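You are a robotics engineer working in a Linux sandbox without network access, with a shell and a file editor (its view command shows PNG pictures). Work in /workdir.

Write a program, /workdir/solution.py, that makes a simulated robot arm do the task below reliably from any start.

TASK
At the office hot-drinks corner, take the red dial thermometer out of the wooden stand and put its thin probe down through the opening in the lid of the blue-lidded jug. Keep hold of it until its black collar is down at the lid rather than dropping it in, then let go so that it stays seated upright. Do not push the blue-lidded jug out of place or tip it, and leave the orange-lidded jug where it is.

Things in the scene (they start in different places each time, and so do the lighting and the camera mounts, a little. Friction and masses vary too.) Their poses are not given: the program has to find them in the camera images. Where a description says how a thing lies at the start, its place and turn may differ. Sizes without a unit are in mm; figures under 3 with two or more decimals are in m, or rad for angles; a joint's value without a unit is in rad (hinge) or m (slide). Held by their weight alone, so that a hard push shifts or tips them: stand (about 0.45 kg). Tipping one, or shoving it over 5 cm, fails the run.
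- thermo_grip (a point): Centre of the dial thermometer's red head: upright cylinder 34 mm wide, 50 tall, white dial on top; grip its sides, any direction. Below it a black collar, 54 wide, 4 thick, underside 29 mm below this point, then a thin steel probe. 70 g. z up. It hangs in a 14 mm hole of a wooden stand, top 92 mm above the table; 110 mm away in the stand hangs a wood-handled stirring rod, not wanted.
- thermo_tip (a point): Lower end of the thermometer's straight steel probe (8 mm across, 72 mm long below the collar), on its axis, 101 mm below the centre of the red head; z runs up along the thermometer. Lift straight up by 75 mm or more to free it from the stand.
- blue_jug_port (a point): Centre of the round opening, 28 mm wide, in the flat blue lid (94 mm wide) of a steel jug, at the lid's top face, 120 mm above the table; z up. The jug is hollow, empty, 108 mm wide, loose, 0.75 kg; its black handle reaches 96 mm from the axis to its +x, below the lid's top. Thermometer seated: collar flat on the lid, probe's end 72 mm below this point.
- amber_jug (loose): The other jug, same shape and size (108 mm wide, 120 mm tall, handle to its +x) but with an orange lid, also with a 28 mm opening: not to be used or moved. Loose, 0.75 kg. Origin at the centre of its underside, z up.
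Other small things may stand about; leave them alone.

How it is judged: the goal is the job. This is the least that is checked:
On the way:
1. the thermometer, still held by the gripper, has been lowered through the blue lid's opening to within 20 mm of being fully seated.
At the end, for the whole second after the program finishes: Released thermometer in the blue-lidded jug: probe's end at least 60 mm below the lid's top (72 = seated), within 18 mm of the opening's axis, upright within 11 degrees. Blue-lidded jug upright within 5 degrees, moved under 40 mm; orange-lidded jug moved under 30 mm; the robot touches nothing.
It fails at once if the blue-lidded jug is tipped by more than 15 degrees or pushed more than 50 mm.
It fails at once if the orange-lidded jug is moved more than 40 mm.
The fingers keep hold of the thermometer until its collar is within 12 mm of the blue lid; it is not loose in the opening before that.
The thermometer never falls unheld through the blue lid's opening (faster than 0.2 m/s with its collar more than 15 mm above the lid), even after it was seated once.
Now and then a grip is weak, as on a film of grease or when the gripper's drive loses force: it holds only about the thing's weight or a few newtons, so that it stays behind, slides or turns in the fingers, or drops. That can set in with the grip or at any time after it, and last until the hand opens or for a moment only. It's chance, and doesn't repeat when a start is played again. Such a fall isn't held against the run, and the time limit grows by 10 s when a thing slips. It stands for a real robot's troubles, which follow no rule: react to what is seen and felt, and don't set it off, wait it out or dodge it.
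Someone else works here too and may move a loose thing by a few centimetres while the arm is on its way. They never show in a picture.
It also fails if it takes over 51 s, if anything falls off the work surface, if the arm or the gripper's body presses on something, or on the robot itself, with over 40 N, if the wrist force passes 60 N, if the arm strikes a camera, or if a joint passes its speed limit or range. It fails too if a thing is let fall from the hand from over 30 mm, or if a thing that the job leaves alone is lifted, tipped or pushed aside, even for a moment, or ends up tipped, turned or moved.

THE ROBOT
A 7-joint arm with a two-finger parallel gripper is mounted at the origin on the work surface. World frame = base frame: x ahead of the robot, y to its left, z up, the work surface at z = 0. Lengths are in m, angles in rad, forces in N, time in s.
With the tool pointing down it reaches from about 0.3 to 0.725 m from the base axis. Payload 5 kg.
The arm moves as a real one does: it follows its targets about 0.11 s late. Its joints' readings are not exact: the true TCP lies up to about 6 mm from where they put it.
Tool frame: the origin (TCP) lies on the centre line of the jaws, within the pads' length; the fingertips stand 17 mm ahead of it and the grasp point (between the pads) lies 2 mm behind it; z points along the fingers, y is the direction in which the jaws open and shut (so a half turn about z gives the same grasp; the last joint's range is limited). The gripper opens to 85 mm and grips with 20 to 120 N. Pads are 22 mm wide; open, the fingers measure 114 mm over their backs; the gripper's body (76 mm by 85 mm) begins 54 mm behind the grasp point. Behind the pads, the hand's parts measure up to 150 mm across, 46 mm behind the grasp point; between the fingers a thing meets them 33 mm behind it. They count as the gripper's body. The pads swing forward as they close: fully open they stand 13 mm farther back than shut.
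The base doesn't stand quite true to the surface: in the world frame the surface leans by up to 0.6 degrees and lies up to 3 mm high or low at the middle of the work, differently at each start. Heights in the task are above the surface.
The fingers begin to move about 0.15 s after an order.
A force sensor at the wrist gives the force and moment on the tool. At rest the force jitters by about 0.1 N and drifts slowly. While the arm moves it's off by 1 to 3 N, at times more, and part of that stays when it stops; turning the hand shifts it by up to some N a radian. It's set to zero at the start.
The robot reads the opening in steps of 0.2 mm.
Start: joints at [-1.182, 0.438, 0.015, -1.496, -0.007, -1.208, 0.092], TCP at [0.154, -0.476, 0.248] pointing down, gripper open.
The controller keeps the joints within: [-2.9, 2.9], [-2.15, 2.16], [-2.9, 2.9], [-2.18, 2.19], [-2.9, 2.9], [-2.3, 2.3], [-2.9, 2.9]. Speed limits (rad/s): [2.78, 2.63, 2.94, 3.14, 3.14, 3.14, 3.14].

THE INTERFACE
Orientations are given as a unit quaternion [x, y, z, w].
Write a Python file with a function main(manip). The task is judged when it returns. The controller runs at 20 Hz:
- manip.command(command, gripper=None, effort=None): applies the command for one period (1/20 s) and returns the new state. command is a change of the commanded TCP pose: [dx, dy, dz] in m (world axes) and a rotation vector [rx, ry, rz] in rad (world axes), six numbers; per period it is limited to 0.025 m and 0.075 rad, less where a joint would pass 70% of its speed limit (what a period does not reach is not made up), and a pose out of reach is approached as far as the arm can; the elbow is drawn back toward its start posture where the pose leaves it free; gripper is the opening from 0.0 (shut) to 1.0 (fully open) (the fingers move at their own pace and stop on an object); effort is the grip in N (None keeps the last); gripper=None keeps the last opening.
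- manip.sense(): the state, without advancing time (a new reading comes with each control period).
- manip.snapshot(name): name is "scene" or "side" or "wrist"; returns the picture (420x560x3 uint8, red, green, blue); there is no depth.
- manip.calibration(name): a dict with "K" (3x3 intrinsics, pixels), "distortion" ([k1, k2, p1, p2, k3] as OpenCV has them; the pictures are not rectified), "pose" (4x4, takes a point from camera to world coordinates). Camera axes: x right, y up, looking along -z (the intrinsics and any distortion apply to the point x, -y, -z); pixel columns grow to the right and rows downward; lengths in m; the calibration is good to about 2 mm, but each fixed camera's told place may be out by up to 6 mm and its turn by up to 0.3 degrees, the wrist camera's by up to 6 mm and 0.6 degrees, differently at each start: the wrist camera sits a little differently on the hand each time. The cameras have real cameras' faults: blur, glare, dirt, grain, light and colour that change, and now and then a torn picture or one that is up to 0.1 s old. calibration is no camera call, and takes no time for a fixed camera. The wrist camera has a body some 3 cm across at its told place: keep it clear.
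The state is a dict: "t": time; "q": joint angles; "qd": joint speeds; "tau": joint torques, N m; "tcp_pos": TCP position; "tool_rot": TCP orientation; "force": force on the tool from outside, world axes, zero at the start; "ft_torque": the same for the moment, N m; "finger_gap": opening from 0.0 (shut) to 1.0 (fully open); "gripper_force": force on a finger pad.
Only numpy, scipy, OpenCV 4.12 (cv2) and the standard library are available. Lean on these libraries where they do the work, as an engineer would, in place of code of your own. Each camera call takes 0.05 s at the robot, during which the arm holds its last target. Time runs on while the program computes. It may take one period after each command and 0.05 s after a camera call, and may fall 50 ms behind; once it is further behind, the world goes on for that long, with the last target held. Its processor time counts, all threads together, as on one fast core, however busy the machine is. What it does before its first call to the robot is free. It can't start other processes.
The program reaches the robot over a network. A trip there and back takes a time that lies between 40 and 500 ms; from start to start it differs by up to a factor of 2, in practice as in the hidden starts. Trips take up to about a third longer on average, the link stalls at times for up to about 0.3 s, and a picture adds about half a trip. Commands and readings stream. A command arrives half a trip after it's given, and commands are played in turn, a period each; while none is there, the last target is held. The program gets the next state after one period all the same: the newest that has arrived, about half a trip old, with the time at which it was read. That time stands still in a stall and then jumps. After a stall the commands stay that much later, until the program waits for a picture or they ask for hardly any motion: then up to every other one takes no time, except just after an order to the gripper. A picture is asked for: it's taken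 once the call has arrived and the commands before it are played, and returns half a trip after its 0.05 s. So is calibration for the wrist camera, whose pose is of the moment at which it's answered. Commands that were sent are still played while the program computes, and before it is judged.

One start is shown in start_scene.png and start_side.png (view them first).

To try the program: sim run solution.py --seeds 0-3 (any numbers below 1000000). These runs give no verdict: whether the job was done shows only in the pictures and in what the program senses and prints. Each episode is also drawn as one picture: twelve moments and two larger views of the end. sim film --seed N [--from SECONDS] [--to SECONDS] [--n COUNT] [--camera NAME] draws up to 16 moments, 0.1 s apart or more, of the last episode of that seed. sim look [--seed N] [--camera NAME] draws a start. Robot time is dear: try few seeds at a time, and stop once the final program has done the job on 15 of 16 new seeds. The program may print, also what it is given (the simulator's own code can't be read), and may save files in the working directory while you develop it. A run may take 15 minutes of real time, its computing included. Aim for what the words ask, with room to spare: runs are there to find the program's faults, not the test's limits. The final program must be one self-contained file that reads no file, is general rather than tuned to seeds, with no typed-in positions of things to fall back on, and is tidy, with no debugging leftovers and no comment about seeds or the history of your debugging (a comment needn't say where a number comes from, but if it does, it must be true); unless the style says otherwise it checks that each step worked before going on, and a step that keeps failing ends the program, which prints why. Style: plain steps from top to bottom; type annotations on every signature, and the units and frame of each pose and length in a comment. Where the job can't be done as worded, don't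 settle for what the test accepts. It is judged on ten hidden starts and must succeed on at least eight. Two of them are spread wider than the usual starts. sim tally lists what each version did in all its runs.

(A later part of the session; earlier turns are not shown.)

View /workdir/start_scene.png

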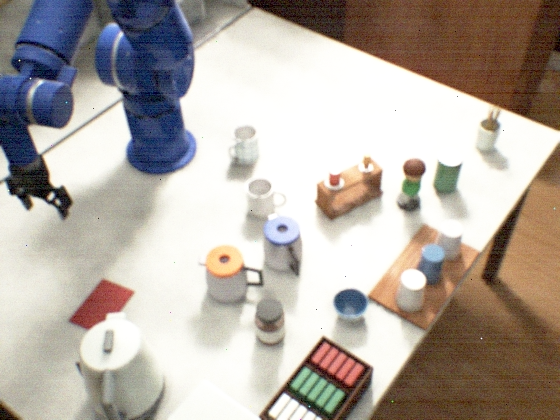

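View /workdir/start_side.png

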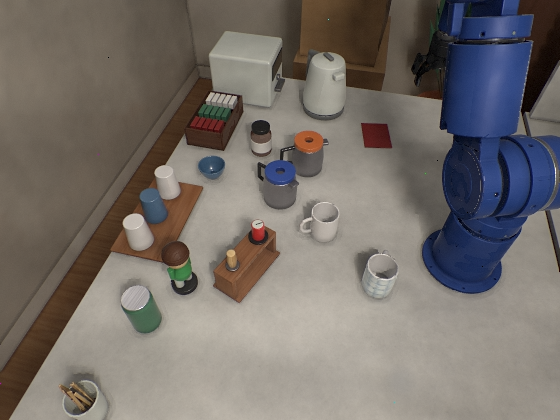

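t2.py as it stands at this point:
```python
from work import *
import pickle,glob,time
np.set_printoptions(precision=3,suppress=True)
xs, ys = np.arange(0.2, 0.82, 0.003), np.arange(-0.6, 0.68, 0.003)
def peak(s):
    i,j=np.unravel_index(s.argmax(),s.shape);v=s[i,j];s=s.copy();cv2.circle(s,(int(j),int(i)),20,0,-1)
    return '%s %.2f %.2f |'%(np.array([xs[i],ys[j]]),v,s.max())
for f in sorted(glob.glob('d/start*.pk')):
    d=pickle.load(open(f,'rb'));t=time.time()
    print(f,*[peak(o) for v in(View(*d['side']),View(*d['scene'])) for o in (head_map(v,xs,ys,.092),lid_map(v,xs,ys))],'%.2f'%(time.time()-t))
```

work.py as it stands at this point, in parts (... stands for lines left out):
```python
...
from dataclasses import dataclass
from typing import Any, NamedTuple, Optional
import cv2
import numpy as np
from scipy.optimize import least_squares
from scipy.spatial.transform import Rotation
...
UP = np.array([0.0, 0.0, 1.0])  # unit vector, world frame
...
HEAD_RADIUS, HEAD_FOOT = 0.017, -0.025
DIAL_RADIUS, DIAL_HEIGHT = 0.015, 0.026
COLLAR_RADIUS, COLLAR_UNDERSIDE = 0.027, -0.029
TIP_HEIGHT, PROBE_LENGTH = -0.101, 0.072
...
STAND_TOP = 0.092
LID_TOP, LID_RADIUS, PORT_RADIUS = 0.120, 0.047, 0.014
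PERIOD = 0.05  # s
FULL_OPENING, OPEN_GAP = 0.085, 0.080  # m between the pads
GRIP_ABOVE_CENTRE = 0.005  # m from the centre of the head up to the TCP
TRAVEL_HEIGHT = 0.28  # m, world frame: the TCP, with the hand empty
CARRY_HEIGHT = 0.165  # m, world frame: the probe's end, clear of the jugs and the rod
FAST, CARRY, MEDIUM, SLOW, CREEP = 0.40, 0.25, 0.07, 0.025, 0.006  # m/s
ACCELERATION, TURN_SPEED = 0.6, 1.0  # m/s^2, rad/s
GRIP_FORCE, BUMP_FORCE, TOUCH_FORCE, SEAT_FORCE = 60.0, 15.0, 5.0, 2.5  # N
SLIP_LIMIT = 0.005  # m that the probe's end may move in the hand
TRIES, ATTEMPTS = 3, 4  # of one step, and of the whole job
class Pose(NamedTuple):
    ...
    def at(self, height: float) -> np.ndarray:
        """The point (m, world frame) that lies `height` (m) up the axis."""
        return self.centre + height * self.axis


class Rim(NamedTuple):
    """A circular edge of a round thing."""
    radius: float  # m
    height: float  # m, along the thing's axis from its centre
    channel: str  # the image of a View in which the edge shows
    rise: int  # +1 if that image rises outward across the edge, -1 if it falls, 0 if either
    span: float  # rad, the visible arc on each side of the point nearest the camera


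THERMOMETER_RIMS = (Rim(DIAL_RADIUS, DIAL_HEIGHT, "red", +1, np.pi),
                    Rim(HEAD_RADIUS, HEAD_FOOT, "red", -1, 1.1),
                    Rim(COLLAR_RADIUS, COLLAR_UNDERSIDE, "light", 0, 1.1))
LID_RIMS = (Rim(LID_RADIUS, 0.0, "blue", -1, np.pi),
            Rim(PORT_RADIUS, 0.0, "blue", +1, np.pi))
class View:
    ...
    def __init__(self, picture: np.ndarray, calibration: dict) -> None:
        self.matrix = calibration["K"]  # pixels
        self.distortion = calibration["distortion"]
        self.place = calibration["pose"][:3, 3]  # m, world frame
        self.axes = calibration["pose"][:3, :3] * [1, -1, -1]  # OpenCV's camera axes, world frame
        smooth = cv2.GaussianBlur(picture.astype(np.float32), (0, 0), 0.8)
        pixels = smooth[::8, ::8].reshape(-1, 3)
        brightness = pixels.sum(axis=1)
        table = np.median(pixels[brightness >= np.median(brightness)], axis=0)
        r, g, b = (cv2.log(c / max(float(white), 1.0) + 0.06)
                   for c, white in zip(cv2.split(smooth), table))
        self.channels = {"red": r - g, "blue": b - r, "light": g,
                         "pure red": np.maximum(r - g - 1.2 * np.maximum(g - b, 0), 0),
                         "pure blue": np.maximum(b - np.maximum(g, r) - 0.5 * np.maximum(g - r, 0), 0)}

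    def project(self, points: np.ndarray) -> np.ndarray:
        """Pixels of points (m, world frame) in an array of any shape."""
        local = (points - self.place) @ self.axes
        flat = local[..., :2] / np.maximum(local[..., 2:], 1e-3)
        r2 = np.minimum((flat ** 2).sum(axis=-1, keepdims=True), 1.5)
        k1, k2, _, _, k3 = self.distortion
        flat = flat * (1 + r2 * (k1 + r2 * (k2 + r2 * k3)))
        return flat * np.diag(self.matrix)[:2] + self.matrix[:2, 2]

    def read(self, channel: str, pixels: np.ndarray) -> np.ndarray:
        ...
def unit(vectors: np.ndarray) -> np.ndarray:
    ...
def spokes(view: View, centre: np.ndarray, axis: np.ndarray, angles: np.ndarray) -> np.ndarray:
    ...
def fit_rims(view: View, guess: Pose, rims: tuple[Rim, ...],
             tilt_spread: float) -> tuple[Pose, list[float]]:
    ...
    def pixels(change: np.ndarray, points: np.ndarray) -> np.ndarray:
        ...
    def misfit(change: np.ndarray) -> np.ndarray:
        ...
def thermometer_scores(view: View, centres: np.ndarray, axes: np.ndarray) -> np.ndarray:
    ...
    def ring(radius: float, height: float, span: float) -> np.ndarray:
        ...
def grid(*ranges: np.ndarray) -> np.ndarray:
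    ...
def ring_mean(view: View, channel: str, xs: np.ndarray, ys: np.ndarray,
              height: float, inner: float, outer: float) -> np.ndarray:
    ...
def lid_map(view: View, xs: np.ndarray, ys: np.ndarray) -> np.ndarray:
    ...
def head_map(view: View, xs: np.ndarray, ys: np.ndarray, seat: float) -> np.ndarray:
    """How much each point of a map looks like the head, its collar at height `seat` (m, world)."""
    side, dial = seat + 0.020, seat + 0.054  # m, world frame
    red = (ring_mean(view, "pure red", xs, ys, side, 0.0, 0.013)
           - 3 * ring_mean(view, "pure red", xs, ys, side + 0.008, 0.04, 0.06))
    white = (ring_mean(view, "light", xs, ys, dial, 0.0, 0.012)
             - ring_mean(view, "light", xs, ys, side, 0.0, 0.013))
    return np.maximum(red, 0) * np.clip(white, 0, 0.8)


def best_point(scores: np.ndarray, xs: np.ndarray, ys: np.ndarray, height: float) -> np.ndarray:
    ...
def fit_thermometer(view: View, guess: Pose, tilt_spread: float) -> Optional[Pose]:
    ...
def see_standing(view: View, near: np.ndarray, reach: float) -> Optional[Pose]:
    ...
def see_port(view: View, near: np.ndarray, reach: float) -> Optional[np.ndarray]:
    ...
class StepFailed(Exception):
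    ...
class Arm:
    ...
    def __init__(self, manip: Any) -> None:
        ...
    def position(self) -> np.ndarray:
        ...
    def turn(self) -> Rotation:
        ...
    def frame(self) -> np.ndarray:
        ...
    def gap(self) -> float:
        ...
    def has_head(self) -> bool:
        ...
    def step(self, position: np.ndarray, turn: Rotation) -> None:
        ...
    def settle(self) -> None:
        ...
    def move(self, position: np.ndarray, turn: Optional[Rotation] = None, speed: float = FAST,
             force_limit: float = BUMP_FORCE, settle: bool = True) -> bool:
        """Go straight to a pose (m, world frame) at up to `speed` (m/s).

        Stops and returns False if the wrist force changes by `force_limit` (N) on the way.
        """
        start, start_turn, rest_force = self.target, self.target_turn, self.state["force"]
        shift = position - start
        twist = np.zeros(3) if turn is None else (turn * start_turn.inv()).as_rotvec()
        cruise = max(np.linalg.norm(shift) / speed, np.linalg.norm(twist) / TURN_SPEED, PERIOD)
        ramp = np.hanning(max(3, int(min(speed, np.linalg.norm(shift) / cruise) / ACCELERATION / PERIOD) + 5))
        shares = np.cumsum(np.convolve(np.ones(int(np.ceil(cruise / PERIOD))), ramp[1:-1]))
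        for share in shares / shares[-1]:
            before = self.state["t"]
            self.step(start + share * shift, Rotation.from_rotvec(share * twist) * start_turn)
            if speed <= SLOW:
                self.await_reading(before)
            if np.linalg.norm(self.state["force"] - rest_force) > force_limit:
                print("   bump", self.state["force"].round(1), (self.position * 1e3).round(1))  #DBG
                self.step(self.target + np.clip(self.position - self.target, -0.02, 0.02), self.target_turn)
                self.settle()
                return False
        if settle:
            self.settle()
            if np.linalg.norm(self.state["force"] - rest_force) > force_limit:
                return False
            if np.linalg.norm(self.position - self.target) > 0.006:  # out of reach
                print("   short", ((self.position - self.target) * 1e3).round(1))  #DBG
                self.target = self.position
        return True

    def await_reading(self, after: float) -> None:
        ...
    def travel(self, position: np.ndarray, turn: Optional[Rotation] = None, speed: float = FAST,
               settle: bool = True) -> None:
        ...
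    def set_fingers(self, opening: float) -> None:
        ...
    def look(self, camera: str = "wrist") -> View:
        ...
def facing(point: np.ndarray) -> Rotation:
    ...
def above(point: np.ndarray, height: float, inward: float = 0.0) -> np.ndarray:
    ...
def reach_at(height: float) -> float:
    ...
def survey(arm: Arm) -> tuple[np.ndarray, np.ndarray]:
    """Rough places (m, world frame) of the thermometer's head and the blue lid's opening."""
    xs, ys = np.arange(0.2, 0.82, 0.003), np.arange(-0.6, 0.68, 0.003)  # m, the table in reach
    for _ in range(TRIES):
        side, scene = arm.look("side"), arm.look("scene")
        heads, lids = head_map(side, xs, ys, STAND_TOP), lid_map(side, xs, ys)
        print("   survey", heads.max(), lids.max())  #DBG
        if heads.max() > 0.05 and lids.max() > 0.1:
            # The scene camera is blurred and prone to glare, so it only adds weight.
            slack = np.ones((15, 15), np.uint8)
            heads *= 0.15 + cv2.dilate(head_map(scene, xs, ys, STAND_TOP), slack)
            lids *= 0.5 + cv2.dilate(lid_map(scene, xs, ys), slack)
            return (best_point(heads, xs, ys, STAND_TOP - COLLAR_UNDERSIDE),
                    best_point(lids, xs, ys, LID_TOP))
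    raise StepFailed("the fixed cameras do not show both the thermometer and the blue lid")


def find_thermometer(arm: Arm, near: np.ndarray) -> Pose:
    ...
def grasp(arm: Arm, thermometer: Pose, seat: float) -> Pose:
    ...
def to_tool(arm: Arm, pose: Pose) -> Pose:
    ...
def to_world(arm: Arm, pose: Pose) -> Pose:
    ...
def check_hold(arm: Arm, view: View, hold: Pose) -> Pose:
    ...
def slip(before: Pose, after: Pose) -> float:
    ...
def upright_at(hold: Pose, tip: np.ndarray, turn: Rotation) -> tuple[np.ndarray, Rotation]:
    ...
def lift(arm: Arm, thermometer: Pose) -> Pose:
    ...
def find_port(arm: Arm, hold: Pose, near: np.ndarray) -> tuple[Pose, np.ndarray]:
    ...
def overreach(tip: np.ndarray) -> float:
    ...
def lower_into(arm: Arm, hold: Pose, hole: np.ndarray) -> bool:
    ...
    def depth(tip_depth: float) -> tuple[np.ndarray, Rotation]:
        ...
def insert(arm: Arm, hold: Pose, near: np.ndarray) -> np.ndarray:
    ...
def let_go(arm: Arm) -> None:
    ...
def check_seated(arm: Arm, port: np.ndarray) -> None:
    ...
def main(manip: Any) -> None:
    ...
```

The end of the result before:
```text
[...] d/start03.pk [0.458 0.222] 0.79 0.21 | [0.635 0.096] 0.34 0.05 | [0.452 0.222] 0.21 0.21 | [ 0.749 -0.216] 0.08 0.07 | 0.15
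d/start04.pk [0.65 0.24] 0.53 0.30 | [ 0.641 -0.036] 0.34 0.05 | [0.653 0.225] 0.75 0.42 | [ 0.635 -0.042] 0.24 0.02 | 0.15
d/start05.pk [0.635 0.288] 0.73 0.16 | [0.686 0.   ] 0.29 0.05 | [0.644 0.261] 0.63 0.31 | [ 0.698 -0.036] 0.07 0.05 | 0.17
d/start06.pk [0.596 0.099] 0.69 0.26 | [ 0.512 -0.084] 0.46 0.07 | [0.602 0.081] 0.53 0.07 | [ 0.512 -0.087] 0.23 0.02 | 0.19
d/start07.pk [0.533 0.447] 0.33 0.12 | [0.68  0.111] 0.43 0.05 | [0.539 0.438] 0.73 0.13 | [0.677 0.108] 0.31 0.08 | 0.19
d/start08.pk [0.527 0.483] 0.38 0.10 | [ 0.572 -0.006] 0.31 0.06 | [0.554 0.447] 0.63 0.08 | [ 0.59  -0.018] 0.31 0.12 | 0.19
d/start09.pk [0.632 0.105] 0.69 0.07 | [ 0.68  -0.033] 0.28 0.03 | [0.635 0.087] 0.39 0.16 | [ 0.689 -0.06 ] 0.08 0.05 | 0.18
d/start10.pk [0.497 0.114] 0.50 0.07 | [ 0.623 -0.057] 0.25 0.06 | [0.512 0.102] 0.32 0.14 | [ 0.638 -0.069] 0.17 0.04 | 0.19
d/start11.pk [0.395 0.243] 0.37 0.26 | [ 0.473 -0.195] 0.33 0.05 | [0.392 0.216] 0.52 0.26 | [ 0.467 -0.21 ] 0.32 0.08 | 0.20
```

```bash
cd /workdir; python3 - <<'E'
s=open('work.py').read()
a=s.index("        r, g, b = (cv2.log");b=s.index("    def project")
s=s[:a]+'''        r, g, b = (c / max(float(white), 1.0) + 0.06 for c, white in zip(cv2.split(smooth), table))
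        peak = np.maximum(np.maximum(r, g), b)
        self.channels = {
            "red": cv2.log(r / g),
            "blue": cv2.log(b / r),
            "light": np.minimum(np.minimum(g, b), 1.0),
            "pure red": np.maximum(r - g - 1.2 * np.maximum(g - b, 0), 0) / peak,
            "pure blue": np.maximum(b - np.maximum(g, r) - 0.5 * np.maximum(g - r, 0), 0) / peak}

'''+s[b:]
s=s.replace("np.clip(white, 0, 0.8)","np.clip(2 * white, 0, 1)").replace("lids.max() > 0.1","lids.max() > 0.06")
open('work.py','w').write(s)
E
python3 t2.py; cat work.py wrap.txt > dev.py; sim run dev.py --seeds 6-8
```

```text
d/start00.pk [0.614 0.285] 0.54 0.04 | [ 0.671 -0.009] 0.23 0.05 | [0.626 0.267] 0.21 0.03 | [ 0.68  -0.027] 0.20 0.05 | 0.13
d/start01.pk [0.494 0.342] 0.49 0.12 | [0.59  0.069] 0.25 0.07 | [0.503 0.309] 0.43 0.20 | [0.596 0.054] 0.26 0.05 | 0.13
d/start02.pk [0.515 0.165] 0.57 0.09 | [ 0.401 -0.3  ] 0.22 0.05 | [0.506 0.159] 0.18 0.08 | [ 0.398 -0.318] 0.30 0.05 | 0.11
d/start03.pk [0.458 0.219] 0.54 0.09 | [0.635 0.096] 0.28 0.06 | [ 0.818 -0.342] 0.22 0.19 | [ 0.749 -0.219] 0.07 0.06 | 0.12
d/start04.pk [0.65 0.24] 0.45 0.21 | [ 0.641 -0.036] 0.27 0.06 | [0.65  0.228] 0.53 0.36 | [ 0.635 -0.042] 0.21 0.04 | 0.11
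d/start05.pk [0.641 0.288] 0.48 0.03 | [0.686 0.   ] 0.25 0.06 | [0.644 0.261] 0.52 0.25 | [ 0.698 -0.036] 0.06 0.05 | 0.16
d/start06.pk [0.596 0.096] 0.53 0.14 | [ 0.512 -0.084] 0.36 0.07 | [0.602 0.081] 0.43 0.09 | [ 0.512 -0.087] 0.19 0.02 | 0.12
d/start07.pk [0.533 0.444] 0.27 0.08 | [0.68  0.111] 0.35 0.05 | [0.539 0.441] 0.50 0.15 | [0.677 0.108] 0.25 0.08 | 0.13
d/start08.pk [0.524 0.48 ] 0.21 0.06 | [ 0.572 -0.006] 0.25 0.06 | [0.548 0.459] 0.42 0.08 | [ 0.59  -0.018] 0.25 0.10 | 0.13
d/start09.pk [0.632 0.105] 0.53 0.06 | [ 0.68  -0.033] 0.22 0.04 | [0.635 0.087] 0.31 0.18 | [ 0.689 -0.06 ] 0.07 0.05 | 0.13
d/start10.pk [0.497 0.111] 0.39 0.04 | [ 0.623 -0.057] 0.22 0.06 | [0.509 0.105] 0.27 0.14 | [ 0.638 -0.069] 0.14 0.03 | 0.12
d/start11.pk [0.395 0.243] 0.25 0.07 | [ 0.473 -0.195] 0.27 0.05 | [0.389 0.219] 0.41 0.22 | [ 0.467 -0.21 ] 0.27 0.09 | 0.13
seed 6: ran (21.97 s, 0.32 s of it while the program computed)
  peaks (forces smoothed over 0.04 s; joint_speed as a share of its limit): {'wrist_N': 11.37, 'joint_speed': 0.27}
  printed:
       survey 0.50915354 0.36653447
       survey [0.596 0.096 0.121] [ 0.512 -0.084  0.12 ]
       thermo [598.4  89.5 119.8] [ 0.7 -0.3] [1.   0.65 0.02]
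       thermo [597.3  89.2 120.3] [ 0.9 -0.2] [1.   0.77 0.06]
       thermo [597.8  89.2 121.8] [ 0.6 -0.3] [1.   0.9  0.15]
       grip 0.03263243559718969 59.784677624702454 [-1.1 -0.3  3. ]
       thermo [598.8  87.7 122. ] [ 0.6 -0.1] [0.92 0.77 0.06]
       thermo [598.5  88.7 207.5] [ 0.7 -0.3] [0.9  0.96 0.88]
       hold [1.  1.4 4. ] [0.8 0.3] 0.03263243559718969 59.581031799316406
       thermo [481.9 -81.  266.4] [-0.2  0.3] [0.9  0.85 0.9 ]
       hold [1.2 1.5 3.7] [0.5 0.1] 0.03263243559718969 59.57771837711334
       port [510.6 -86.1 120.2] [0.21 0.81 1.  ]
       miss [-28.3   4.6  27.2]
       thermo [510.1 -85.8 236.9] [ 0.3 -0.1] [0.94 0.81 0.92]
       hold [1.  1.4 3.9] [0.6 0.2] 0.03263243559718969 59.512810707092285
       port [511.  -85.3 120.1] [0.12 0.67 0.6 ]
       miss [-1.4 -0.4 -2.1]
       thermo [510.6 -85.9 154.1] [ 0.1 -0.1] [0.94 0.94 0.08]
       hold [0.8 1.3 4.2] [0.7 0.3] 0.03263243559718969 59.5657217502594
       gap 5.0 [-0.6 -0.  -0.7]
       bump [-0.1 -0.2  4.8] [510.1 -84.5 154.7]
       thermo [510.8 -85.9 150.3] [ 0.3 -0.1] [0.92 0.94 0.02]
       hold [0.7 1.3 4.3] [1.1 0.3] 0.03263243559718969 60.65921902656555
       gap 1.2 True [-2.1 -0.2 11.6]
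       thermo [511.  -85.8 148.8] [ 0.7 -0.2] [1.   0.83 0.  ]
       seated [-0.3 -0.4 -0.3]
    The thermometer is seated in the blue-lidded jug.
    d/run002.pk
seed 7: ran (23.65 s, 0.16 s of it while the program computed)
  peaks (forces smoothed over 0.04 s; joint_speed as a share of its limit): {'wrist_N': 10.54, 'joint_speed': 0.46}
  printed:
       survey 0.26792645 0.34848526
       survey [0.533 0.444 0.121] [0.68  0.111 0.12 ]
       thermo [532.6 441.1 119.4] [-0.  -0.2] [1.   1.   0.23]
       thermo [533.  441.7 121. ] [ 0.  -0.1] [1.   1.   0.29]
       thermo [532.1 441.3 121.4] [ 0.1 -0. ] [0.98 1.   0.06]
       grip 0.03263243559718969 59.48340833187103 [-0.6  0.1 -0.8]
       thermo [531.6 443.  121.5] [ 0.1 -0.2] [0.69 0.96 0.04]
       thermo [530.6 444.  206.9] [ 0.2 -0.2] [0.71 0.96 0.85]
       hold [-0.3 -2.2  4.2] [0.1 0.2] 0.03263243559718969 59.49250280857086
       thermo [651.4 105.9 266. ] [-0.2  0.1] [0.77 0.94 0.6 ]
       hold [-0.1 -2.2  3.9] [0.  0.1] 0.03263243559718969 59.50143277645111
       port [679.8 112.8 116.1] [0.32 0.83 0.92]
       miss [-28.1  -7.   30.9]
       thermo [679.6 112.4 233. ] [0.2 0.1] [0.77 0.92 0.67]
       hold [-0.2 -2.2  4. ] [0.1 0. ] 0.03263243559718969 59.48281288146973
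       port [679.6 113.4 117.1] [0.21 0.67 0.52]
       miss [-0.4 -1.1 -3.1]
       thermo [679.5 112.8 151.2] [-0.1 -0.1] [0.77 0.92 0.17]
       hold [-0.3 -2.3  4.2] [0.1 0.1] 0.03263243559718969 59.505563378334045
       gap 5.1 [-0.4  0.  -0.9]
       bump [-1.1 -1.3 11. ] [680.2 111.2 151.6]
       thermo [680.5 113.2 148.2] [-0.5  0. ] [0.77 0.29 0.96]
       hold [ 0.4 -1.9  3.3] [-0.3 -0.1] 0.03263243559718969 60.66262722015381
       gap 2.1 True [-2.7 -0.4 10.4]
       thermo [679.9 112.9 146.4] [ 0.  -0.2] [1.   1.   0.54]
       seated [ 0.3 -0.4  0.3]
    The thermometer is seated in the blue-lidded jug.
    d/run004.pk
seed 8: ran (23.89 s, 0.33 s of it while the program computed)
  peaks (forces smoothed over 0.04 s; joint_speed as a share of its limit): {'wrist_N': 24.27, 'joint_speed': 0.49}
  printed:
       survey 0.2033136 0.2515067
       survey [0.527 0.48  0.121] [ 0.572 -0.006  0.12 ]
       thermo [528.  483.1 113.1] [0.3 0.2] [1.   1.   0.04]
       thermo [528.2 483.3 114.4] [0.1 0.2] [1.   1.   0.02]
       thermo [527.3 483.2 115.3] [0.2 0.2] [1.   1.   0.33]
       grip 0.03263243559718969 59.48223173618317 [ 1.3  0.8 -0.5]
       thermo [526.5 485.1 115.2] [-0.   0.2] [0.81 1.   0.04]
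       thermo [526.1 485.4 200.6] [0.  0.3] [0.81 0.98 0.79]
       hold [-0.1 -2.6  7.2] [ 0.3 -0.2] 0.03263243559718969 59.64572310447693
       thermo [543.4  -5.2 268.2] [-0.3 -0.2] [0.81 0.96 0.85]
       hold [ 0.4 -2.5  6.5] [ 0.2 -0.1] 0.03263243559718969 59.55373764038086
       port [576.4   2.8 112.3] [0.27 0.88 1.  ]
       miss [-32.4  -7.6  36.9]
       thermo [576.    2.4 228.8] [0.3 0.1] [0.81 0.98 1.  ]
       hold [ 0.1 -2.6  6.9] [ 0.3 -0.2] 0.03263243559718969 59.58357632160187
       port [575.9   2.8 114. ] [0.18 0.69 0.48]
       miss [-0.4 -0.6 -4.3]
       thermo [575.7   2.8 148.1] [ 0. -0.] [0.81 0.98 0.06]
       hold [-0.  -2.7  7.1] [ 0.4 -0.1] 0.03263243559718969 59.56279635429382
       gap 5.0 [ 1.   0.3 -0.2]
       bump [ 0.8 -0.4  6.3] [575.6  -2.  151.2]
       thermo [ 5.760e+02 -4.000e-01  1.443e+02] [0.3 0.1] [0.81 0.98 0.  ]
       hold [ 0.  -2.7  6.9] [ 0.7 -0.2] 0.03263243559718969 62.07633018493652
       gap 1.2 True [ 0.1  4.2 23.9]
       thermo [576.1  -0.8 143. ] [0.2 0.3] [1.  1.  0.1]
       seated [ 0.1 -3.8 -0. ]
    The thermometer is seated in the blue-lidded jug.
    d/run003.pk
seed 6 drawn, picture: /workdir/pics/film_18_6.png
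seed 7 drawn, picture: /workdir/pics/film_18_7.png
seed 8 drawn, picture: /workdir/pics/film_18_8.png
3 run
```

View /workdir/pics/film_18_8.png

```bash
cd /workdir; cat > lg.py <<'E'
import pickle,sys,numpy as np
np.set_printoptions(precision=1,suppress=True,linewidth=170)
log,pics=pickle.load(open(sys.argv[1],'rb'));P=log[0][2]['tcp_pos'].copy()
for c,k,s in log[1:]:
    if c is None: continue
    P+=c[:3]
    if float(sys.argv[2])<s['t']<float(sys.argv[3]): print('%.2f'%s['t'],P*1e3,(s['tcp_pos']-P)*1e3,s['force'],'%.1f %.1f'%(s['finger_gap']*85,s['gripper_force']),k or '', s['q'].round(2) if len(sys.argv)>4 else '')
E
python3 lg.py d/run003.pk 15.3 22.5
```

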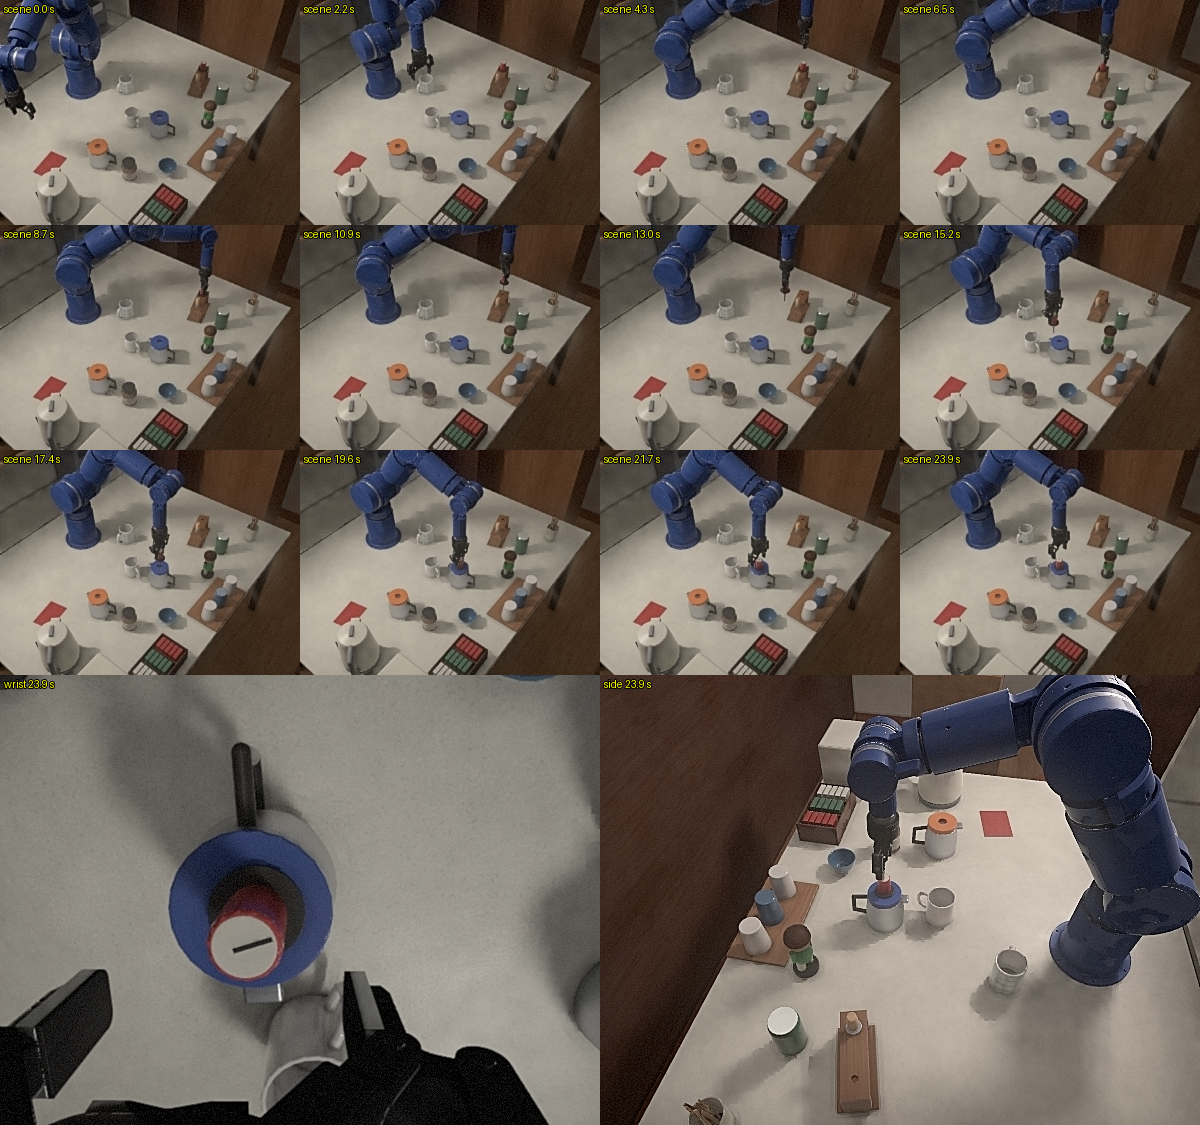

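```text
15.32 [564.2  -2.7 250.2] [-17.2  -4.7  16.3] [ 0.5  0.7 -0.7] 32.6 59.6  
15.37 [568.7  -1.6 245.5] [-18.4  -4.7  16. ] [ 0.2  0.7 -1.1] 32.6 59.6  
15.42 [572.1  -0.7 241.9] [-16.7  -4.2  14.3] [ 1.1  0.5 -0.6] 32.6 59.6  
15.47 [574.4  -0.2 239.6] [-13.   -3.2  11.1] [0.6 0.5 0.3] 32.6 59.6  
15.52 [575.5   0.1 238.4] [-8.9 -2.   6.8] [1.4 1.2 0.9] 32.6 59.6  
15.57 [576.    0.3 237.9] [-5.5 -0.9  2.3] [ 1.6  0.9 -0.9] 32.6 59.6  
15.62 [576.1   0.3 237.8] [-3.2 -0.2 -1.2] [ 1.6  0.8 -0.9] 32.6 59.6  
15.67 [576.1   0.3 237.8] [-1.9  0.1 -3. ] [ 1.6  0.5 -1.1] 32.6 59.6  
15.72 [576.1   0.3 237.8] [-1.3 -0.  -3.2] [ 1.3  0.2 -0.2] 32.6 59.6  
15.77 [576.1   0.3 237.8] [-1.1 -0.4 -3.1] [ 1.3 -0.2 -0.8] 32.6 59.6  
15.82 [576.1   0.3 237.8] [-0.9 -0.6 -3.1] [ 0.9  0.  -0.4] 32.6 59.6  
15.87 [576.1   0.3 237.8] [-0.8 -0.8 -3.2] [ 1.   0.1 -0.4] 32.6 59.6  
16.10 [576.    0.3 237.6] [ 0.3 -0.2 -0.1] [ 0.6  0.4 -0.7] 32.6 59.6  
16.15 [576.    0.3 236.7] [ 0.4 -0.2  1.3] [ 0.9  0.2 -0.7] 32.6 59.6  
16.20 [576.    0.3 235.6] [ 0.6 -0.2  2.8] [ 1.   0.2 -0.7] 32.6 59.6  
16.25 [575.9   0.2 234.5] [ 1.1 -0.3  4.1] [ 0.7  0.3 -0.3] 32.6 59.6  
16.30 [575.9   0.2 233.3] [ 2.2 -0.4  5.3] [ 0.5  0.2 -0.6] 32.6 59.6  
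16.35 [575.8   0.2 232.2] [ 2.9 -0.3  6.1] [ 1.4  0.3 -0.2] 32.6 59.6  
16.40 [575.8   0.2 231.1] [ 2.8 -0.2  6.1] [ 1.1  0.  -0.4] 32.6 59.6  
16.45 [575.8   0.2 230.2] [ 2.2 -0.1  5.4] [ 1.   0.5 -0.8] 32.6 59.6  
16.50 [575.7   0.2 229.9] [ 1.4 -0.1  4.3] [ 0.7  0.5 -0.8] 32.6 59.6  
16.55 [575.7   0.2 229.6] [ 0.9 -0.2  3.3] [ 0.9  0.2 -0.8] 32.6 59.6  
16.60 [575.7   0.2 228.7] [ 0.5 -0.3  3.4] [ 0.9  0.1 -0.6] 32.6 59.6  
16.65 [575.7   0.2 227.5] [ 0.4 -0.4  4.1] [ 1.   0.3 -0.7] 32.6 59.6  
16.70 [575.7   0.2 226.3] [ 0.6 -0.4  5. ] [ 1.   0.4 -0.4] 32.6 59.6  
16.75 [575.7   0.2 225.1] [ 0.8 -0.4  5.7] [ 1.1  0.2 -0.1] 32.6 59.6  
16.80 [575.7   0.2 223.9] [ 0.9 -0.3  6.2] [ 0.9  0.4 -0.1] 32.6 59.6  
16.85 [575.7   0.2 222.7] [ 0.8 -0.3  6.6] [ 0.9  0.2 -0.6] 32.6 59.6  
16.90 [575.7   0.2 221.5] [ 0.7 -0.3  6.9] [ 0.9  0.3 -0.5] 32.6 59.6  
16.95 [575.7   0.2 220.3] [ 0.7 -0.3  7.3] [ 1.1  0.4 -0.3] 32.6 59.6  
17.00 [575.7   0.2 219.1] [ 0.7 -0.3  7.6] [ 0.9  0.1 -0. ] 32.6 59.6  
17.05 [575.7   0.2 217.9] [ 0.7 -0.3  7.4] [1.2 0.4 0.1] 32.6 59.6  
17.10 [575.7   0.2 216.7] [ 0.6 -0.3  6.9] [0.8 0.7 0.5] 32.6 59.6  
17.15 [575.7   0.2 215.5] [ 0.5 -0.3  6.2] [ 1.   0.6 -0.4] 32.6 59.6  
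17.20 [575.7   0.2 214.3] [ 0.3 -0.3  5.5] [ 1.   0.5 -0.2] 32.6 59.6  
17.25 [575.7   0.2 213.1] [ 0.2 -0.3  4.9] [1.  0.2 0.1] 32.6 59.6  
17.30 [575.7   0.2 212.2] [ 0.1 -0.3  4.3] [ 0.9  0.2 -0.6] 32.6 59.6  
17.35 [575.7   0.2 211.9] [ 0.1 -0.3  3.2] [ 1.2  0.7 -0.5] 32.6 59.6  
17.40 [575.7   0.2 211.7] [ 0.  -0.3  2.3] [ 1.4  0.7 -0.5] 32.6 59.6  
17.45 [575.7   0.2 210.5] [-0.1 -0.3  2.5] [ 0.9  0.1 -0.5] 32.6 59.6  
17.50 [575.7   0.2 208.2] [-0.1 -0.4  4.3] [ 0.7 -0.2 -0.6] 32.6 59.6  
17.55 [575.7   0.2 204.9] [ 0.1 -0.3  7.1] [ 0.6  0.1 -0.2] 32.6 59.6  
17.60 [575.7   0.2 201.4] [ 0.5 -0.3  9.8] [ 0.5  0.  -0.1] 32.6 59.6  
17.60 [575.7   0.2 197.9] [ 0.5 -0.3 13.3] [ 0.5  0.  -0.1] 32.6 59.6  
17.60 [575.7   0.2 194.4] [ 0.5 -0.3 16.8] [ 0.5  0.  -0.1] 32.6 59.6  
17.75 [575.7   0.2 190.9] [ 0.1 -0.1 12.9] [ 0.7  0.9 -1.1] 32.6 59.6  
17.80 [575.7   0.2 187.4] [-0.8 -0.1 14.2] [ 1.1  0.4 -1.3] 32.6 59.6  
17.85 [575.7   0.2 183.9] [-0.7 -0.1 16.5] [ 0.7  0.5 -0.5] 32.6 59.6  
17.90 [575.7   0.2 180.4] [ 0.4  0.  18.8] [ 0.1  0.3 -0.2] 32.6 59.6  
17.95 [575.7   0.2 176.9] [ 1.   0.2 20.1] [ 1.2 -0.3  0.2] 32.6 59.6  
18.00 [575.7   0.2 173.7] [ 0.9  0.3 20.2] [ 0.7  0.3 -0.1] 32.6 59.6  
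18.05 [575.7   0.2 171.4] [ 0.5  0.4 18.7] [ 1.3  0.5 -0.5] 32.6 59.6  
18.10 [575.7   0.2 170.2] [ 0.1  0.5 16. ] [0.8 0.4 0.3] 32.6 59.6  
18.15 [575.7   0.2 169.9] [-0.   0.5 12.4] [ 1.1  0.2 -0.5] 32.6 59.6  
18.20 [575.7   0.2 169.7] [0.  0.4 9. ] [ 0.9 -0.8 -0.5] 32.6 59.6  
18.25 [575.7   0.2 168.8] [-0.   0.5  6.5] [ 1.   0.  -0.6] 32.6 59.6  
18.30 [575.7   0.2 167.6] [-0.2  0.6  4.8] [ 1.3  0.1 -0.4] 32.6 59.6  
18.35 [575.7   0.2 166.5] [-0.4  0.6  3.9] [ 0.5  0.3 -0.5] 32.6 59.6  
18.40 [575.7   0.2 165.3] [-0.5  0.7  4.1] [ 1.1  0.2 -0.7] 32.6 59.6  
18.45 [575.7   0.2 164.2] [-0.2  0.7  5.1] [ 1.   0.  -0.3] 32.6 59.6  
18.50 [575.7   0.2 163. ] [0.3 0.5 6.1] [ 1.   0.1 -0.1] 32.6 59.6  
18.55 [575.7   0.2 161.9] [0.7 0.4 7. ] [ 1.2  0.  -0.1] 32.6 59.6  
18.60 [575.7   0.2 160.7] [0.8 0.4 7.6] [ 1.2  0.4 -0.2] 32.6 59.6  
18.65 [575.7   0.2 159.6] [0.7 0.4 7.7] [ 1.3  0.3 -0.3] 32.6 59.6  
18.70 [575.7   0.2 158.4] [0.5 0.4 7.5] [ 1.1  0.2 -0.5] 32.6 59.6  
18.75 [575.7   0.2 157.3] [0.3 0.4 7.2] [ 1.1 -0.  -0.4] 32.6 59.6  
18.80 [575.7   0.2 156.1] [0.2 0.4 6.9] [ 1.3  0.3 -0.3] 32.6 59.6  
18.85 [575.7   0.2 155.2] [0.1 0.4 6.4] [ 1.1  0.3 -0.3] 32.6 59.6  
18.90 [575.7   0.2 154.9] [0.1 0.3 5.5] [ 1.   0.3 -0.5] 32.6 59.6  
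18.95 [575.7   0.2 154.9] [0.1 0.3 4.3] [ 0.7  0.4 -0.5] 32.6 59.6  
19.00 [575.7   0.2 154.9] [0.1 0.3 3.2] [0.8 0.2 0.1] 32.6 59.6  
19.05 [575.7   0.2 154.9] [0.1 0.3 2.1] [ 0.8  0.2 -0.2] 32.6 59.6  
19.10 [575.7   0.2 154.9] [0.  0.3 1.2] [ 0.6 -0.  -0.1] 32.6 59.6  
19.15 [575.7   0.2 154.9] [-0.1  0.2  0.5] [ 0.8  0.1 -0.7] 32.6 59.6  
19.20 [575.7   0.2 154.9] [-0.2  0.1  0.2] [ 0.7  0.1 -0.6] 32.6 59.6  
19.25 [575.7   0.2 154.9] [-0.1  0.1  0.2] [ 0.9  0.3 -0.4] 32.6 59.6  
19.45 [575.7   0.2 154.9] [-0.  -0.1  0.3] [ 0.9  0.2 -0.2] 32.6 59.6  
19.50 [575.7   0.2 154.7] [-0.  -0.1  0.5] [ 0.9  0.2 -0.3] 32.6 59.6  
19.55 [575.7   0.2 154.4] [ 0.  -0.1  0.8] [ 1.   0.2 -0.5] 32.6 59.6  
19.60 [575.7   0.2 154.1] [ 0.1 -0.2  1.1] [ 0.8  0.5 -0.4] 32.6 59.6  
19.65 [575.7   0.2 153.8] [ 0.2 -0.2  1.3] [ 0.8  0.4 -0.1] 32.6 59.6  
19.70 [575.7   0.2 153.5] [-0.1 -0.3  1.4] [ 0.8  0.9 -0.2] 32.6 59.6  
19.75 [575.7   0.2 153.2] [-0.2 -0.6  1.4] [ 0.7  0.4 -0.3] 32.6 59.6  
19.80 [575.7   0.2 152.9] [-0.3 -1.   1.6] [ 0.9  0.3 -0.4] 32.6 59.6  
19.85 [575.7   0.2 152.6] [-0.2 -1.3  1.8] [ 0.9  0.4 -0.4] 32.6 59.6  
19.90 [575.7   0.2 152.3] [-0.  -1.6  2. ] [ 0.7  0.3 -0.2] 32.6 59.6  
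19.95 [575.7   0.2 152. ] [ 0.  -1.7  2.2] [ 0.8  0.3 -0.4] 32.6 59.6  
20.00 [575.7   0.2 151.7] [ 0.1 -1.9  2.4] [ 0.8  0.3 -0.4] 32.6 59.6  
20.05 [575.7   0.2 151.5] [ 0.1 -1.9  2.5] [ 0.8  0.5 -0.2] 32.6 59.6  
20.10 [575.7   0.2 151.2] [ 0.1 -2.   2.4] [ 0.9  0.3 -0.1] 32.6 59.6  
20.15 [575.7   0.2 150.9] [-0.  -2.   2.1] [ 0.8  0.3 -0.5] 32.6 59.6  
20.20 [575.7   0.2 150.6] [-0.1 -2.1  1.8] [ 0.8  0.  -0.5] 32.6 59.6  
20.25 [575.7   0.2 150.3] [-0.2 -2.2  1.6] [ 1.1  0.1 -0.5] 32.6 59.6  
20.30 [575.7   0.2 150. ] [-0.3 -2.3  1.5] [ 1.  -0.1 -0.2] 32.6 59.6  
20.35 [575.7   0.2 149.7] [-0.2 -2.2  1.5] [ 0.8 -0.4  6.3] 32.6 60.2  
20.40 [575.6  -2.  151.2] [ 0.1  0.1 -0.1] [-0.7 -2.2  9.3] 32.6 60.5  
20.45 [575.6  -2.  151.2] [ 0.2  0.2 -0.1] [-0.8 -2.2 11.7] 32.6 60.8  
20.50 [575.6  -2.  151.2] [ 0.2  0.  -0.1] [-0.6  3.  15.3] 32.6 61.1  
20.55 [575.6  -2.  151.2] [ 0.3 -0.4 -0.1] [ 0.7  4.2 18.5] 32.6 61.2  
20.60 [575.6  -2.  151.2] [ 0.4 -0.8 -0.1] [ 1.1  4.7 21. ] 32.6 61.6  
20.65 [575.6  -2.  151.2] [ 0.4 -1.  -0.1] [ 0.7  5.3 22.7] 32.6 61.8  
20.82 [575.6  -2.  151.2] [ 0.4 -1.  -0.1] [-0.   4.1 24. ] 32.6 62.1 {'gripper': 0.9411764705882353, 'effort': 60.0} 
20.88 [575.6  -2.  151.2] [ 0.4 -1.  -0.1] [ 0.1  4.1 24. ] 32.6 62.1  
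20.93 [575.6  -2.  151.2] [ 0.4 -1.  -0.1] [ 0.   4.2 24. ] 32.6 62.1  
20.98 [575.6  -2.  151.2] [ 0.4 -1.  -0.1] [ 0.   4.1 23.9] 32.6 62.1  
21.02 [575.6  -2.  151.2] [ 0.2 -1.  -0.3] [1.  0.3 0.9] 38.5 0.0  
21.07 [575.6  -2.  151.2] [ 0.1 -1.  -0.4] [0.8 0.3 0.3] 45.8 0.0  
21.12 [575.6  -2.  151.2] [-0.  -1.1 -0.5] [0.7 0.3 0.1] 53.2 0.0  
21.18 [575.6  -2.  151.2] [-0.  -1.1 -0.5] [1.  0.  0.1] 60.6 0.0  
21.23 [575.6  -2.  151.2] [ 0.  -1.  -0.6] [1. 0. 0.] 67.6 0.0  
21.27 [575.6  -2.  151.2] [ 0.1 -0.7 -0.6] [ 1.  0. -0.] 74.5 0.0  
21.32 [575.6  -2.  151.2] [ 0.1 -0.4 -0.7] [0.9 0.2 0.2] 79.6 0.0  
21.38 [575.6  -2.  151.5] [ 0.1 -0.3 -1. ] [ 0.9  0.3 -0.1] 80.1 0.0  
21.43 [575.6  -2.  152.5] [ 0.1 -0.3 -2. ] [ 0.8  0.2 -0. ] 80.1 0.0  
21.48 [575.6  -2.  155. ] [ 0.1 -0.3 -4.5] [1.  0.2 0. ] 80.1 0.0  
21.52 [575.6  -2.  159. ] [ 0.1 -0.3 -8.5] [ 1.   0.2 -0.1] 80.1 0.0  
21.57 [575.6  -2.  164.5] [  0.1  -0.3 -14. ] [ 1.   0.2 -0.2] 80.1 0.0  
21.62 [575.6  -2.  170.7] [ -1.4  -0.3 -19.7] [ 1.6  0.4 -1.1] 80.1 0.0  
21.68 [575.6  -2.  177.2] [ -3.9  -0.4 -23.9] [ 0.6  0.5 -0.8] 80.1 0.0  
21.73 [575.6  -2.  183.7] [ -4.4  -0.3 -25.3] [-0.3  0.5 -1.5] 80.1 0.0  
21.77 [575.6  -2.  190.2] [ -3.2  -0.4 -24.4] [ 1.  -0.3 -1. ] 80.1 0.0  
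21.82 [575.6  -2.  196.7] [ -1.5  -0.3 -22.3] [ 1.3  0.8 -0.5] 80.1 0.0  
21.88 [575.6  -2.  203. ] [ -0.1  -0.3 -20. ] [-0.1  0.8  0.8] 80.1 0.0  
21.93 [575.6  -2.  208.5] [  0.6  -0.3 -17.7] [0.9 0.3 0.2] 80.1 0.0  
21.98 [575.6  -2.  212.5] [  0.7  -0.4 -14.8] [ 0.7 -0.2 -0.3] 80.1 0.0  
22.02 [575.6  -2.  215. ] [  0.6  -0.4 -11.1] [1.5 0.5 0.1] 80.1 0.0  
22.07 [575.6  -2.  216. ] [ 0.7 -0.3 -6.8] [ 1.1  0.1 -0.3] 80.1 0.0  
22.12 [575.6  -2.  216.2] [ 1.  -0.3 -3. ] [ 0.7 -0.2  0. ] 80.1 0.0  
22.18 [575.6  -2.  216.2] [ 1.1 -0.2 -0.5] [ 0.9 -0.1  0.3] 80.1 0.0  
22.23 [575.6  -2.  216.2] [ 0.9 -0.2  0.6] [ 0.7 -0.   0.2] 80.1 0.0  
22.27 [575.6  -2.  216.2] [ 0.5 -0.3  0.8] [ 1.   0.2 -0.1] 80.1 0.0  
22.32 [575.6  -2.  216.2] [ 0.2 -0.3  0.8] [ 1.   0.1 -0.1] 80.1 0.0  
22.38 [575.6  -2.  216.2] [ 0.1 -0.4  0.8] [ 1.   0.1 -0.3] 80.1 0.0
```

```bash
cd /workdir; python3 - <<'E'
s=open('work.py').read()
s=s.replace('''            "light": np.min''','''            "shade": cv2.log(peak),
            "light": np.min''').replace('COLLAR_UNDERSIDE, "light", 0','COLLAR_UNDERSIDE, "shade", 0')
s=s.replace('''                self.step(self.target + np.clip(self.position - self.target, -0.02, 0.02), self.target_turn)
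''','''                lead = (self.target - self.position) @ unit(shift)  # m
                for _ in range(2):
                    self.step(self.target - np.clip(lead + 0.0006, 0, 0.048) / 2 * unit(shift), self.target_turn)
''')
open('work.py','w').write(s)
E
cat work.py wrap.txt > dev.py; sim run dev.py --seeds 9-16 > o.txt; grep -v -E "thermo \[|survey|drawn|miss" o.txt | cut -c1-130
```

```text
seed 9: ran (21.36 s, 0.21 s of it while the program computed)
  peaks (forces smoothed over 0.04 s; joint_speed as a share of its limit): {'wrist_N': 13.48, 'joint_speed': 0.31}
  printed:
       grip 0.03263243559718969 59.443602561950684 [0.2 0.7 6. ]
       hold [-1.4  2.1  8.4] [ 0.2 -0.3] 0.03263243559718969 59.48097109794617
       hold [-1.   2.2  7.9] [-0.2 -0.2] 0.03263243559718969 59.500892758369446
       port [686.6 -54.5 112.6] [0.26 1.   1.  ]
       hold [-1.5  2.   8.5] [ 0.1 -0.1] 0.03263243559718969 59.467034339904785
       port [686.  -53.9 112.1] [0.15 0.69 0.54]
       hold [-1.5  2.1  8.4] [ 0.2 -0.2] 0.03263243559718969 59.51094031333923
       gap 5.4 [-0.3  0.2 -0.6]
       bump [-0.6  1.8  7.9] [687.7 -52.5 151.4]
       hold [-1.   2.1  7.9] [-0.2 -0.1] 0.03263243559718969 60.32764434814453
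       gap 2.4 True [-1.2  0.9  6. ]
       seated [ 1.4 -0.7  0.7]
    The thermometer is seated in the blue-lidded jug.
    d/run005.pk
seed 10: ran (22.07 s, 0.28 s of it while the program computed)
  peaks (forces smoothed over 0.04 s; joint_speed as a share of its limit): {'wrist_N': 12.33, 'joint_speed': 0.27}
  printed:
       grip 0.03263243559718969 59.60363745689392 [-0.4 -1.6  2. ]
       hold [-0.7 -4.3  7.6] [0.5 0.3] 0.03263243559718969 59.52678322792053
       hold [-0.5 -4.2  7.5] [0.3 0.2] 0.03263243559718969 59.472373723983765
       port [626.4 -65.7 109.4] [0.24 0.92 1.  ]
       hold [-0.7 -4.3  7.7] [0.4 0.3] 0.03263243559718969 59.48534846305847
       port [626.5 -65.5 111.5] [0.17 0.67 0.52]
       hold [-0.8 -4.3  7.7] [0.6 0.3] 0.03263243559718969 59.525890946388245
       gap 5.2 [ 0.1 -0.5 -0.6]
       bump [-0.2 -1.6  3.9] [626.6 -70.9 148.9]
       hold [-0.7 -4.3  7.5] [0.6 0.3] 0.03263243559718969 60.749682784080505
       gap 0.8 True [-0.5 -2.9 11.9]
       seated [ 0.8  0.4 -0.7]
    The thermometer is seated in the blue-lidded jug.
    d/run006.pk
seed 11: ran (22.8 s, 0.17 s of it while the program computed)
  peaks (forces smoothed over 0.04 s; joint_speed as a share of its limit): {'wrist_N': 54.03, 'joint_speed': 0.31}
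  printed:
       grip 0.03263243559718969 59.89792585372925 [-1.1 -0.2  5.5]
       hold [-1.8  1.3 11. ] [ 0.  -0.8] 0.03263243559718969 59.464929699897766
       hold [-1.5  1.4 10.7] [ 0.1 -0.8] 0.03263243559718969 59.501407742500305
       port [ 465.7 -200.6  108. ] [0.27 0.85 1.  ]
       hold [-1.7  1.3 11. ] [ 0.1 -0.7] 0.03263243559718969 59.49378311634064
       port [ 465.5 -199.2  108.4] [0.18 0.67 0.5 ]
       hold [-1.8  1.3 11. ] [ 0.3 -0.7] 0.03263243559718969 59.488951563835144
       gap 4.9 [ 0.2 -0.1 -0.7]
       bump [-0.3  3.2 14.9] [ 468.  -199.3  150.4]
       hold [-1.6  1.4 10.6] [ 0.2 -1.1] 0.03263243559718969 64.9286162853241
       gap 2.1 True [-7.4 10.1 49.6]
       seated [ 0.8 -1.9  0.8]
    The thermometer is seated in the blue-lidded jug.
    d/run008.pk
seed 12: ran (21.67 s, 0.25 s of it while the program computed)
  peaks (forces smoothed over 0.04 s; joint_speed as a share of its limit): {'wrist_N': 24.52, 'joint_speed': 0.28}
  printed:
       grip 0.03263243559718969 59.837669134140015 [-0.7 -0.1  4.2]
       hold [-1.6 -0.9  5.8] [-0.1  0.2] 0.03263243559718969 59.453959465026855
       hold [-1.4 -0.7  5.6] [-0.2  0. ] 0.03263243559718969 59.53940212726593
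       port [679.1  47.1 118.5] [0.33 0.85 1.  ]
       hold [-1.6 -0.8  5.8] [-0.1  0.1] 0.03263243559718969 59.516111612319946
       port [679.1  47.6 118.6] [0.21 0.67 0.54]
       hold [-1.7 -0.8  5.9] [-0.  0.] 0.03263243559718969 59.4671094417572
       gap 5.1 [-0.  -0.2 -0.3]
       bump [-2.2  0.3 14.8] [680.6  45.4 155.1]
       hold [-1.5 -0.8  5.7] [-0.5  0.2] 0.03263243559718969 61.84402585029602
       gap 1.8 True [-5.9 -1.7 24.3]
       seated [ 0.5 -1.   0.8]
    The thermometer is seated in the blue-lidded jug.
    d/run007.pk
seed 13: ran (27.52 s, 0.17 s of it while the program computed)
  peaks (forces smoothed over 0.04 s; joint_speed as a share of its limit): {'wrist_N': 51.02, 'joint_speed': 0.43}
  printed:
       grip 0.03263243559718969 59.5489239692688 [0.2 0.2 2.3]
       hold [-1.5  2.5  6.9] [-0.2 -0. ] 0.03263243559718969 59.564486145973206
       hold [-1.2  2.7  6.3] [-0.1 -0.4] 0.033473477751756436 10.336920619010925
       port [ 347.5 -248.   116.4] [0.29 0.92 1.  ]
       hold [-1.4  2.6  6.5] [-0.  -0.4] 0.033473477751756436 10.33710703253746
       port [ 346.6 -247.5  115.7] [0.19 0.67 0.52]
       hold [-1.4  2.6  6.6] [-0.1 -0.3] 0.033473477751756436 10.336766391992569
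       gap 4.9 [ 0.5 -0.2 -0.8]
       hold [-0.3  2.6 -0.1] [-0.1 -0.1] 0.033473477751756436 10.333770364522934
       gap 3.1 False [ 0.  -0.4  0.9]
       hold [-0.2  2.7 -0.3] [-0.1 -0.1] 0.033473477751756436 10.333707332611084
       gap 3.2 [ 0.3 -0.   0.9]
       bump [ 0.8  9.5 43.9] [ 349.7 -246.5  146. ]
       hold [-0.3  2.6 -1.9] [ 0.  -0.2] 0.032800644028103045 59.50300455093384
       gap 3.1 True [-2.7 13.  48.6]
       seated [ 1.7 -1.6  1.8]
    The thermometer is seated in the blue-lidded jug.
    d/run011.pk
seed 14: ran (21.32 s, 0.16 s of it while the program computed)
  peaks (forces smoothed over 0.04 s; joint_speed as a share of its limit): {'wrist_N': 27.03, 'joint_speed': 0.28}
  printed:
       grip 0.03263243559718969 59.81256365776062 [-0.9  0.2  3.6]
       hold [-1.7  1.1  7.3] [-0.2  0.1] 0.03263243559718969 59.48596715927124
       hold [-1.3  1.3  6.7] [-0.1 -0.1] 0.03263243559718969 59.57664728164673
       port [557.1 -49.6 113.6] [0.25 0.81 0.94]
       hold [-1.5  1.2  7. ] [-0.1 -0. ] 0.03263243559718969 59.58145558834076
       port [557.6 -48.3 115.2] [0.17 0.67 0.52]
       hold [-1.2  1.2  6.7] [-0.4  0. ] 0.03263243559718969 59.50754642486572
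       gap 5.4 [ 0.   0.2 -0.7]
       bump [-3.4  2.7 17. ] [559.2 -47.6 152.3]
       hold [-1.1  1.3  6.5] [-0.6  0. ] 0.03263243559718969 62.01373815536499
       gap 1.6 True [-5.5  2.6 25.5]
       seated [ 0.9 -0.1  0.2]
    The thermometer is seated in the blue-lidded jug.
    d/run009.pk
seed 15: ran (40.17 s, 0.3 s of it while the program computed)
  peaks (forces smoothed over 0.04 s; joint_speed as a share of its limit): {'wrist_N': 16.25, 'joint_speed': 0.46}
  printed:
       grip 0.03246422716627635 60.23671746253967 [-0.6 -0.8  6.7]
       hold [-1.1 -6.   6.8] [0.2 0.4] 0.03246422716627635 59.61870074272156
    The grip is weak: setting the thermometer back to grip it anew.
       hold [-1.2 -6.1  6.9] [0.3 0.4] 0.03246422716627635 59.49580729007721
       gap 5.1 [-0.5 -0.3 -0.5]
       bump [-1.4 -0.6  8.6] [538.2 441.7 126.7]
       hold [-0.7 -5.9  6.4] [-0.1  0.5] 0.03246422716627635 60.43937802314758
       gap -0.0 True [ 0.  -1.8  8.2]
    Starting over: the thermometer slipped on being lifted.
       grip 0.03263243559718969 58.93091082572937 [-1.1 -0.8 15.9]
       bump [-0.1 -0.  -0.9] [534.1 444.9 125.3]
    Starting over: the hand met something on its way.
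       grip 0.03263243559718969 59.803603291511536 [-1.7  2.  16.2]
       bump [-0.1 -0.1 -0.7] [531.3 450.3 125.6]
    Starting over: the hand met something on its way.
       grip 0.03263243559718969 60.10767102241516 [ 0.4  0.3 15.7]
       bump [-0.2 -0.  -0.7] [528.5 455.  125.4]
    Starting over: the hand met something on its way.
    Giving up: the attempts are used up.
    d/run012.pk
seed 16: ran (24.5 s, 0.21 s of it while the program computed)
  peaks (forces smoothed over 0.04 s; joint_speed as a share of its limit): {'wrist_N': 15.72, 'joint_speed': 0.32}
  printed:
       grip 0.03263243559718969 59.51734006404877 [-0.5  0.5  2.3]
       hold [-0.9 -1.4  5.4] [ 0.5 -0.3] 0.03263243559718969 59.453389048576355
       hold [-0.5 -1.4  5.2] [ 0.2 -0.3] 0.03263243559718969 59.466655254364014
       port [ 680.1 -156.5  117.7] [0.31 0.79 0.98]
       hold [-0.8 -1.5  5.5] [ 0.4 -0.2] 0.03263243559718969 59.46670889854431
       port [ 681.9 -156.2  121.3] [0.21 0.69 0.54]
       hold [-1.  -1.5  5.7] [ 0.5 -0.2] 0.03263243559718969 59.46650683879852
       gap 5.0 [ 0.5  0.4 -0.4]
       bump [-0.3  3.4 14.9] [ 682.4 -158.2  154.9]
       hold [-0.8 -1.5  5.4] [ 0.3 -0.4] 0.03263243559718969 61.04275703430176
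       gap -0.9 True [-2.6  1.9 15.4]
       seated [ 0.5 -1.2 -1.8]
    The thermometer is seated in the blue-lidded jug.
    d/run010.pk
8 run
```

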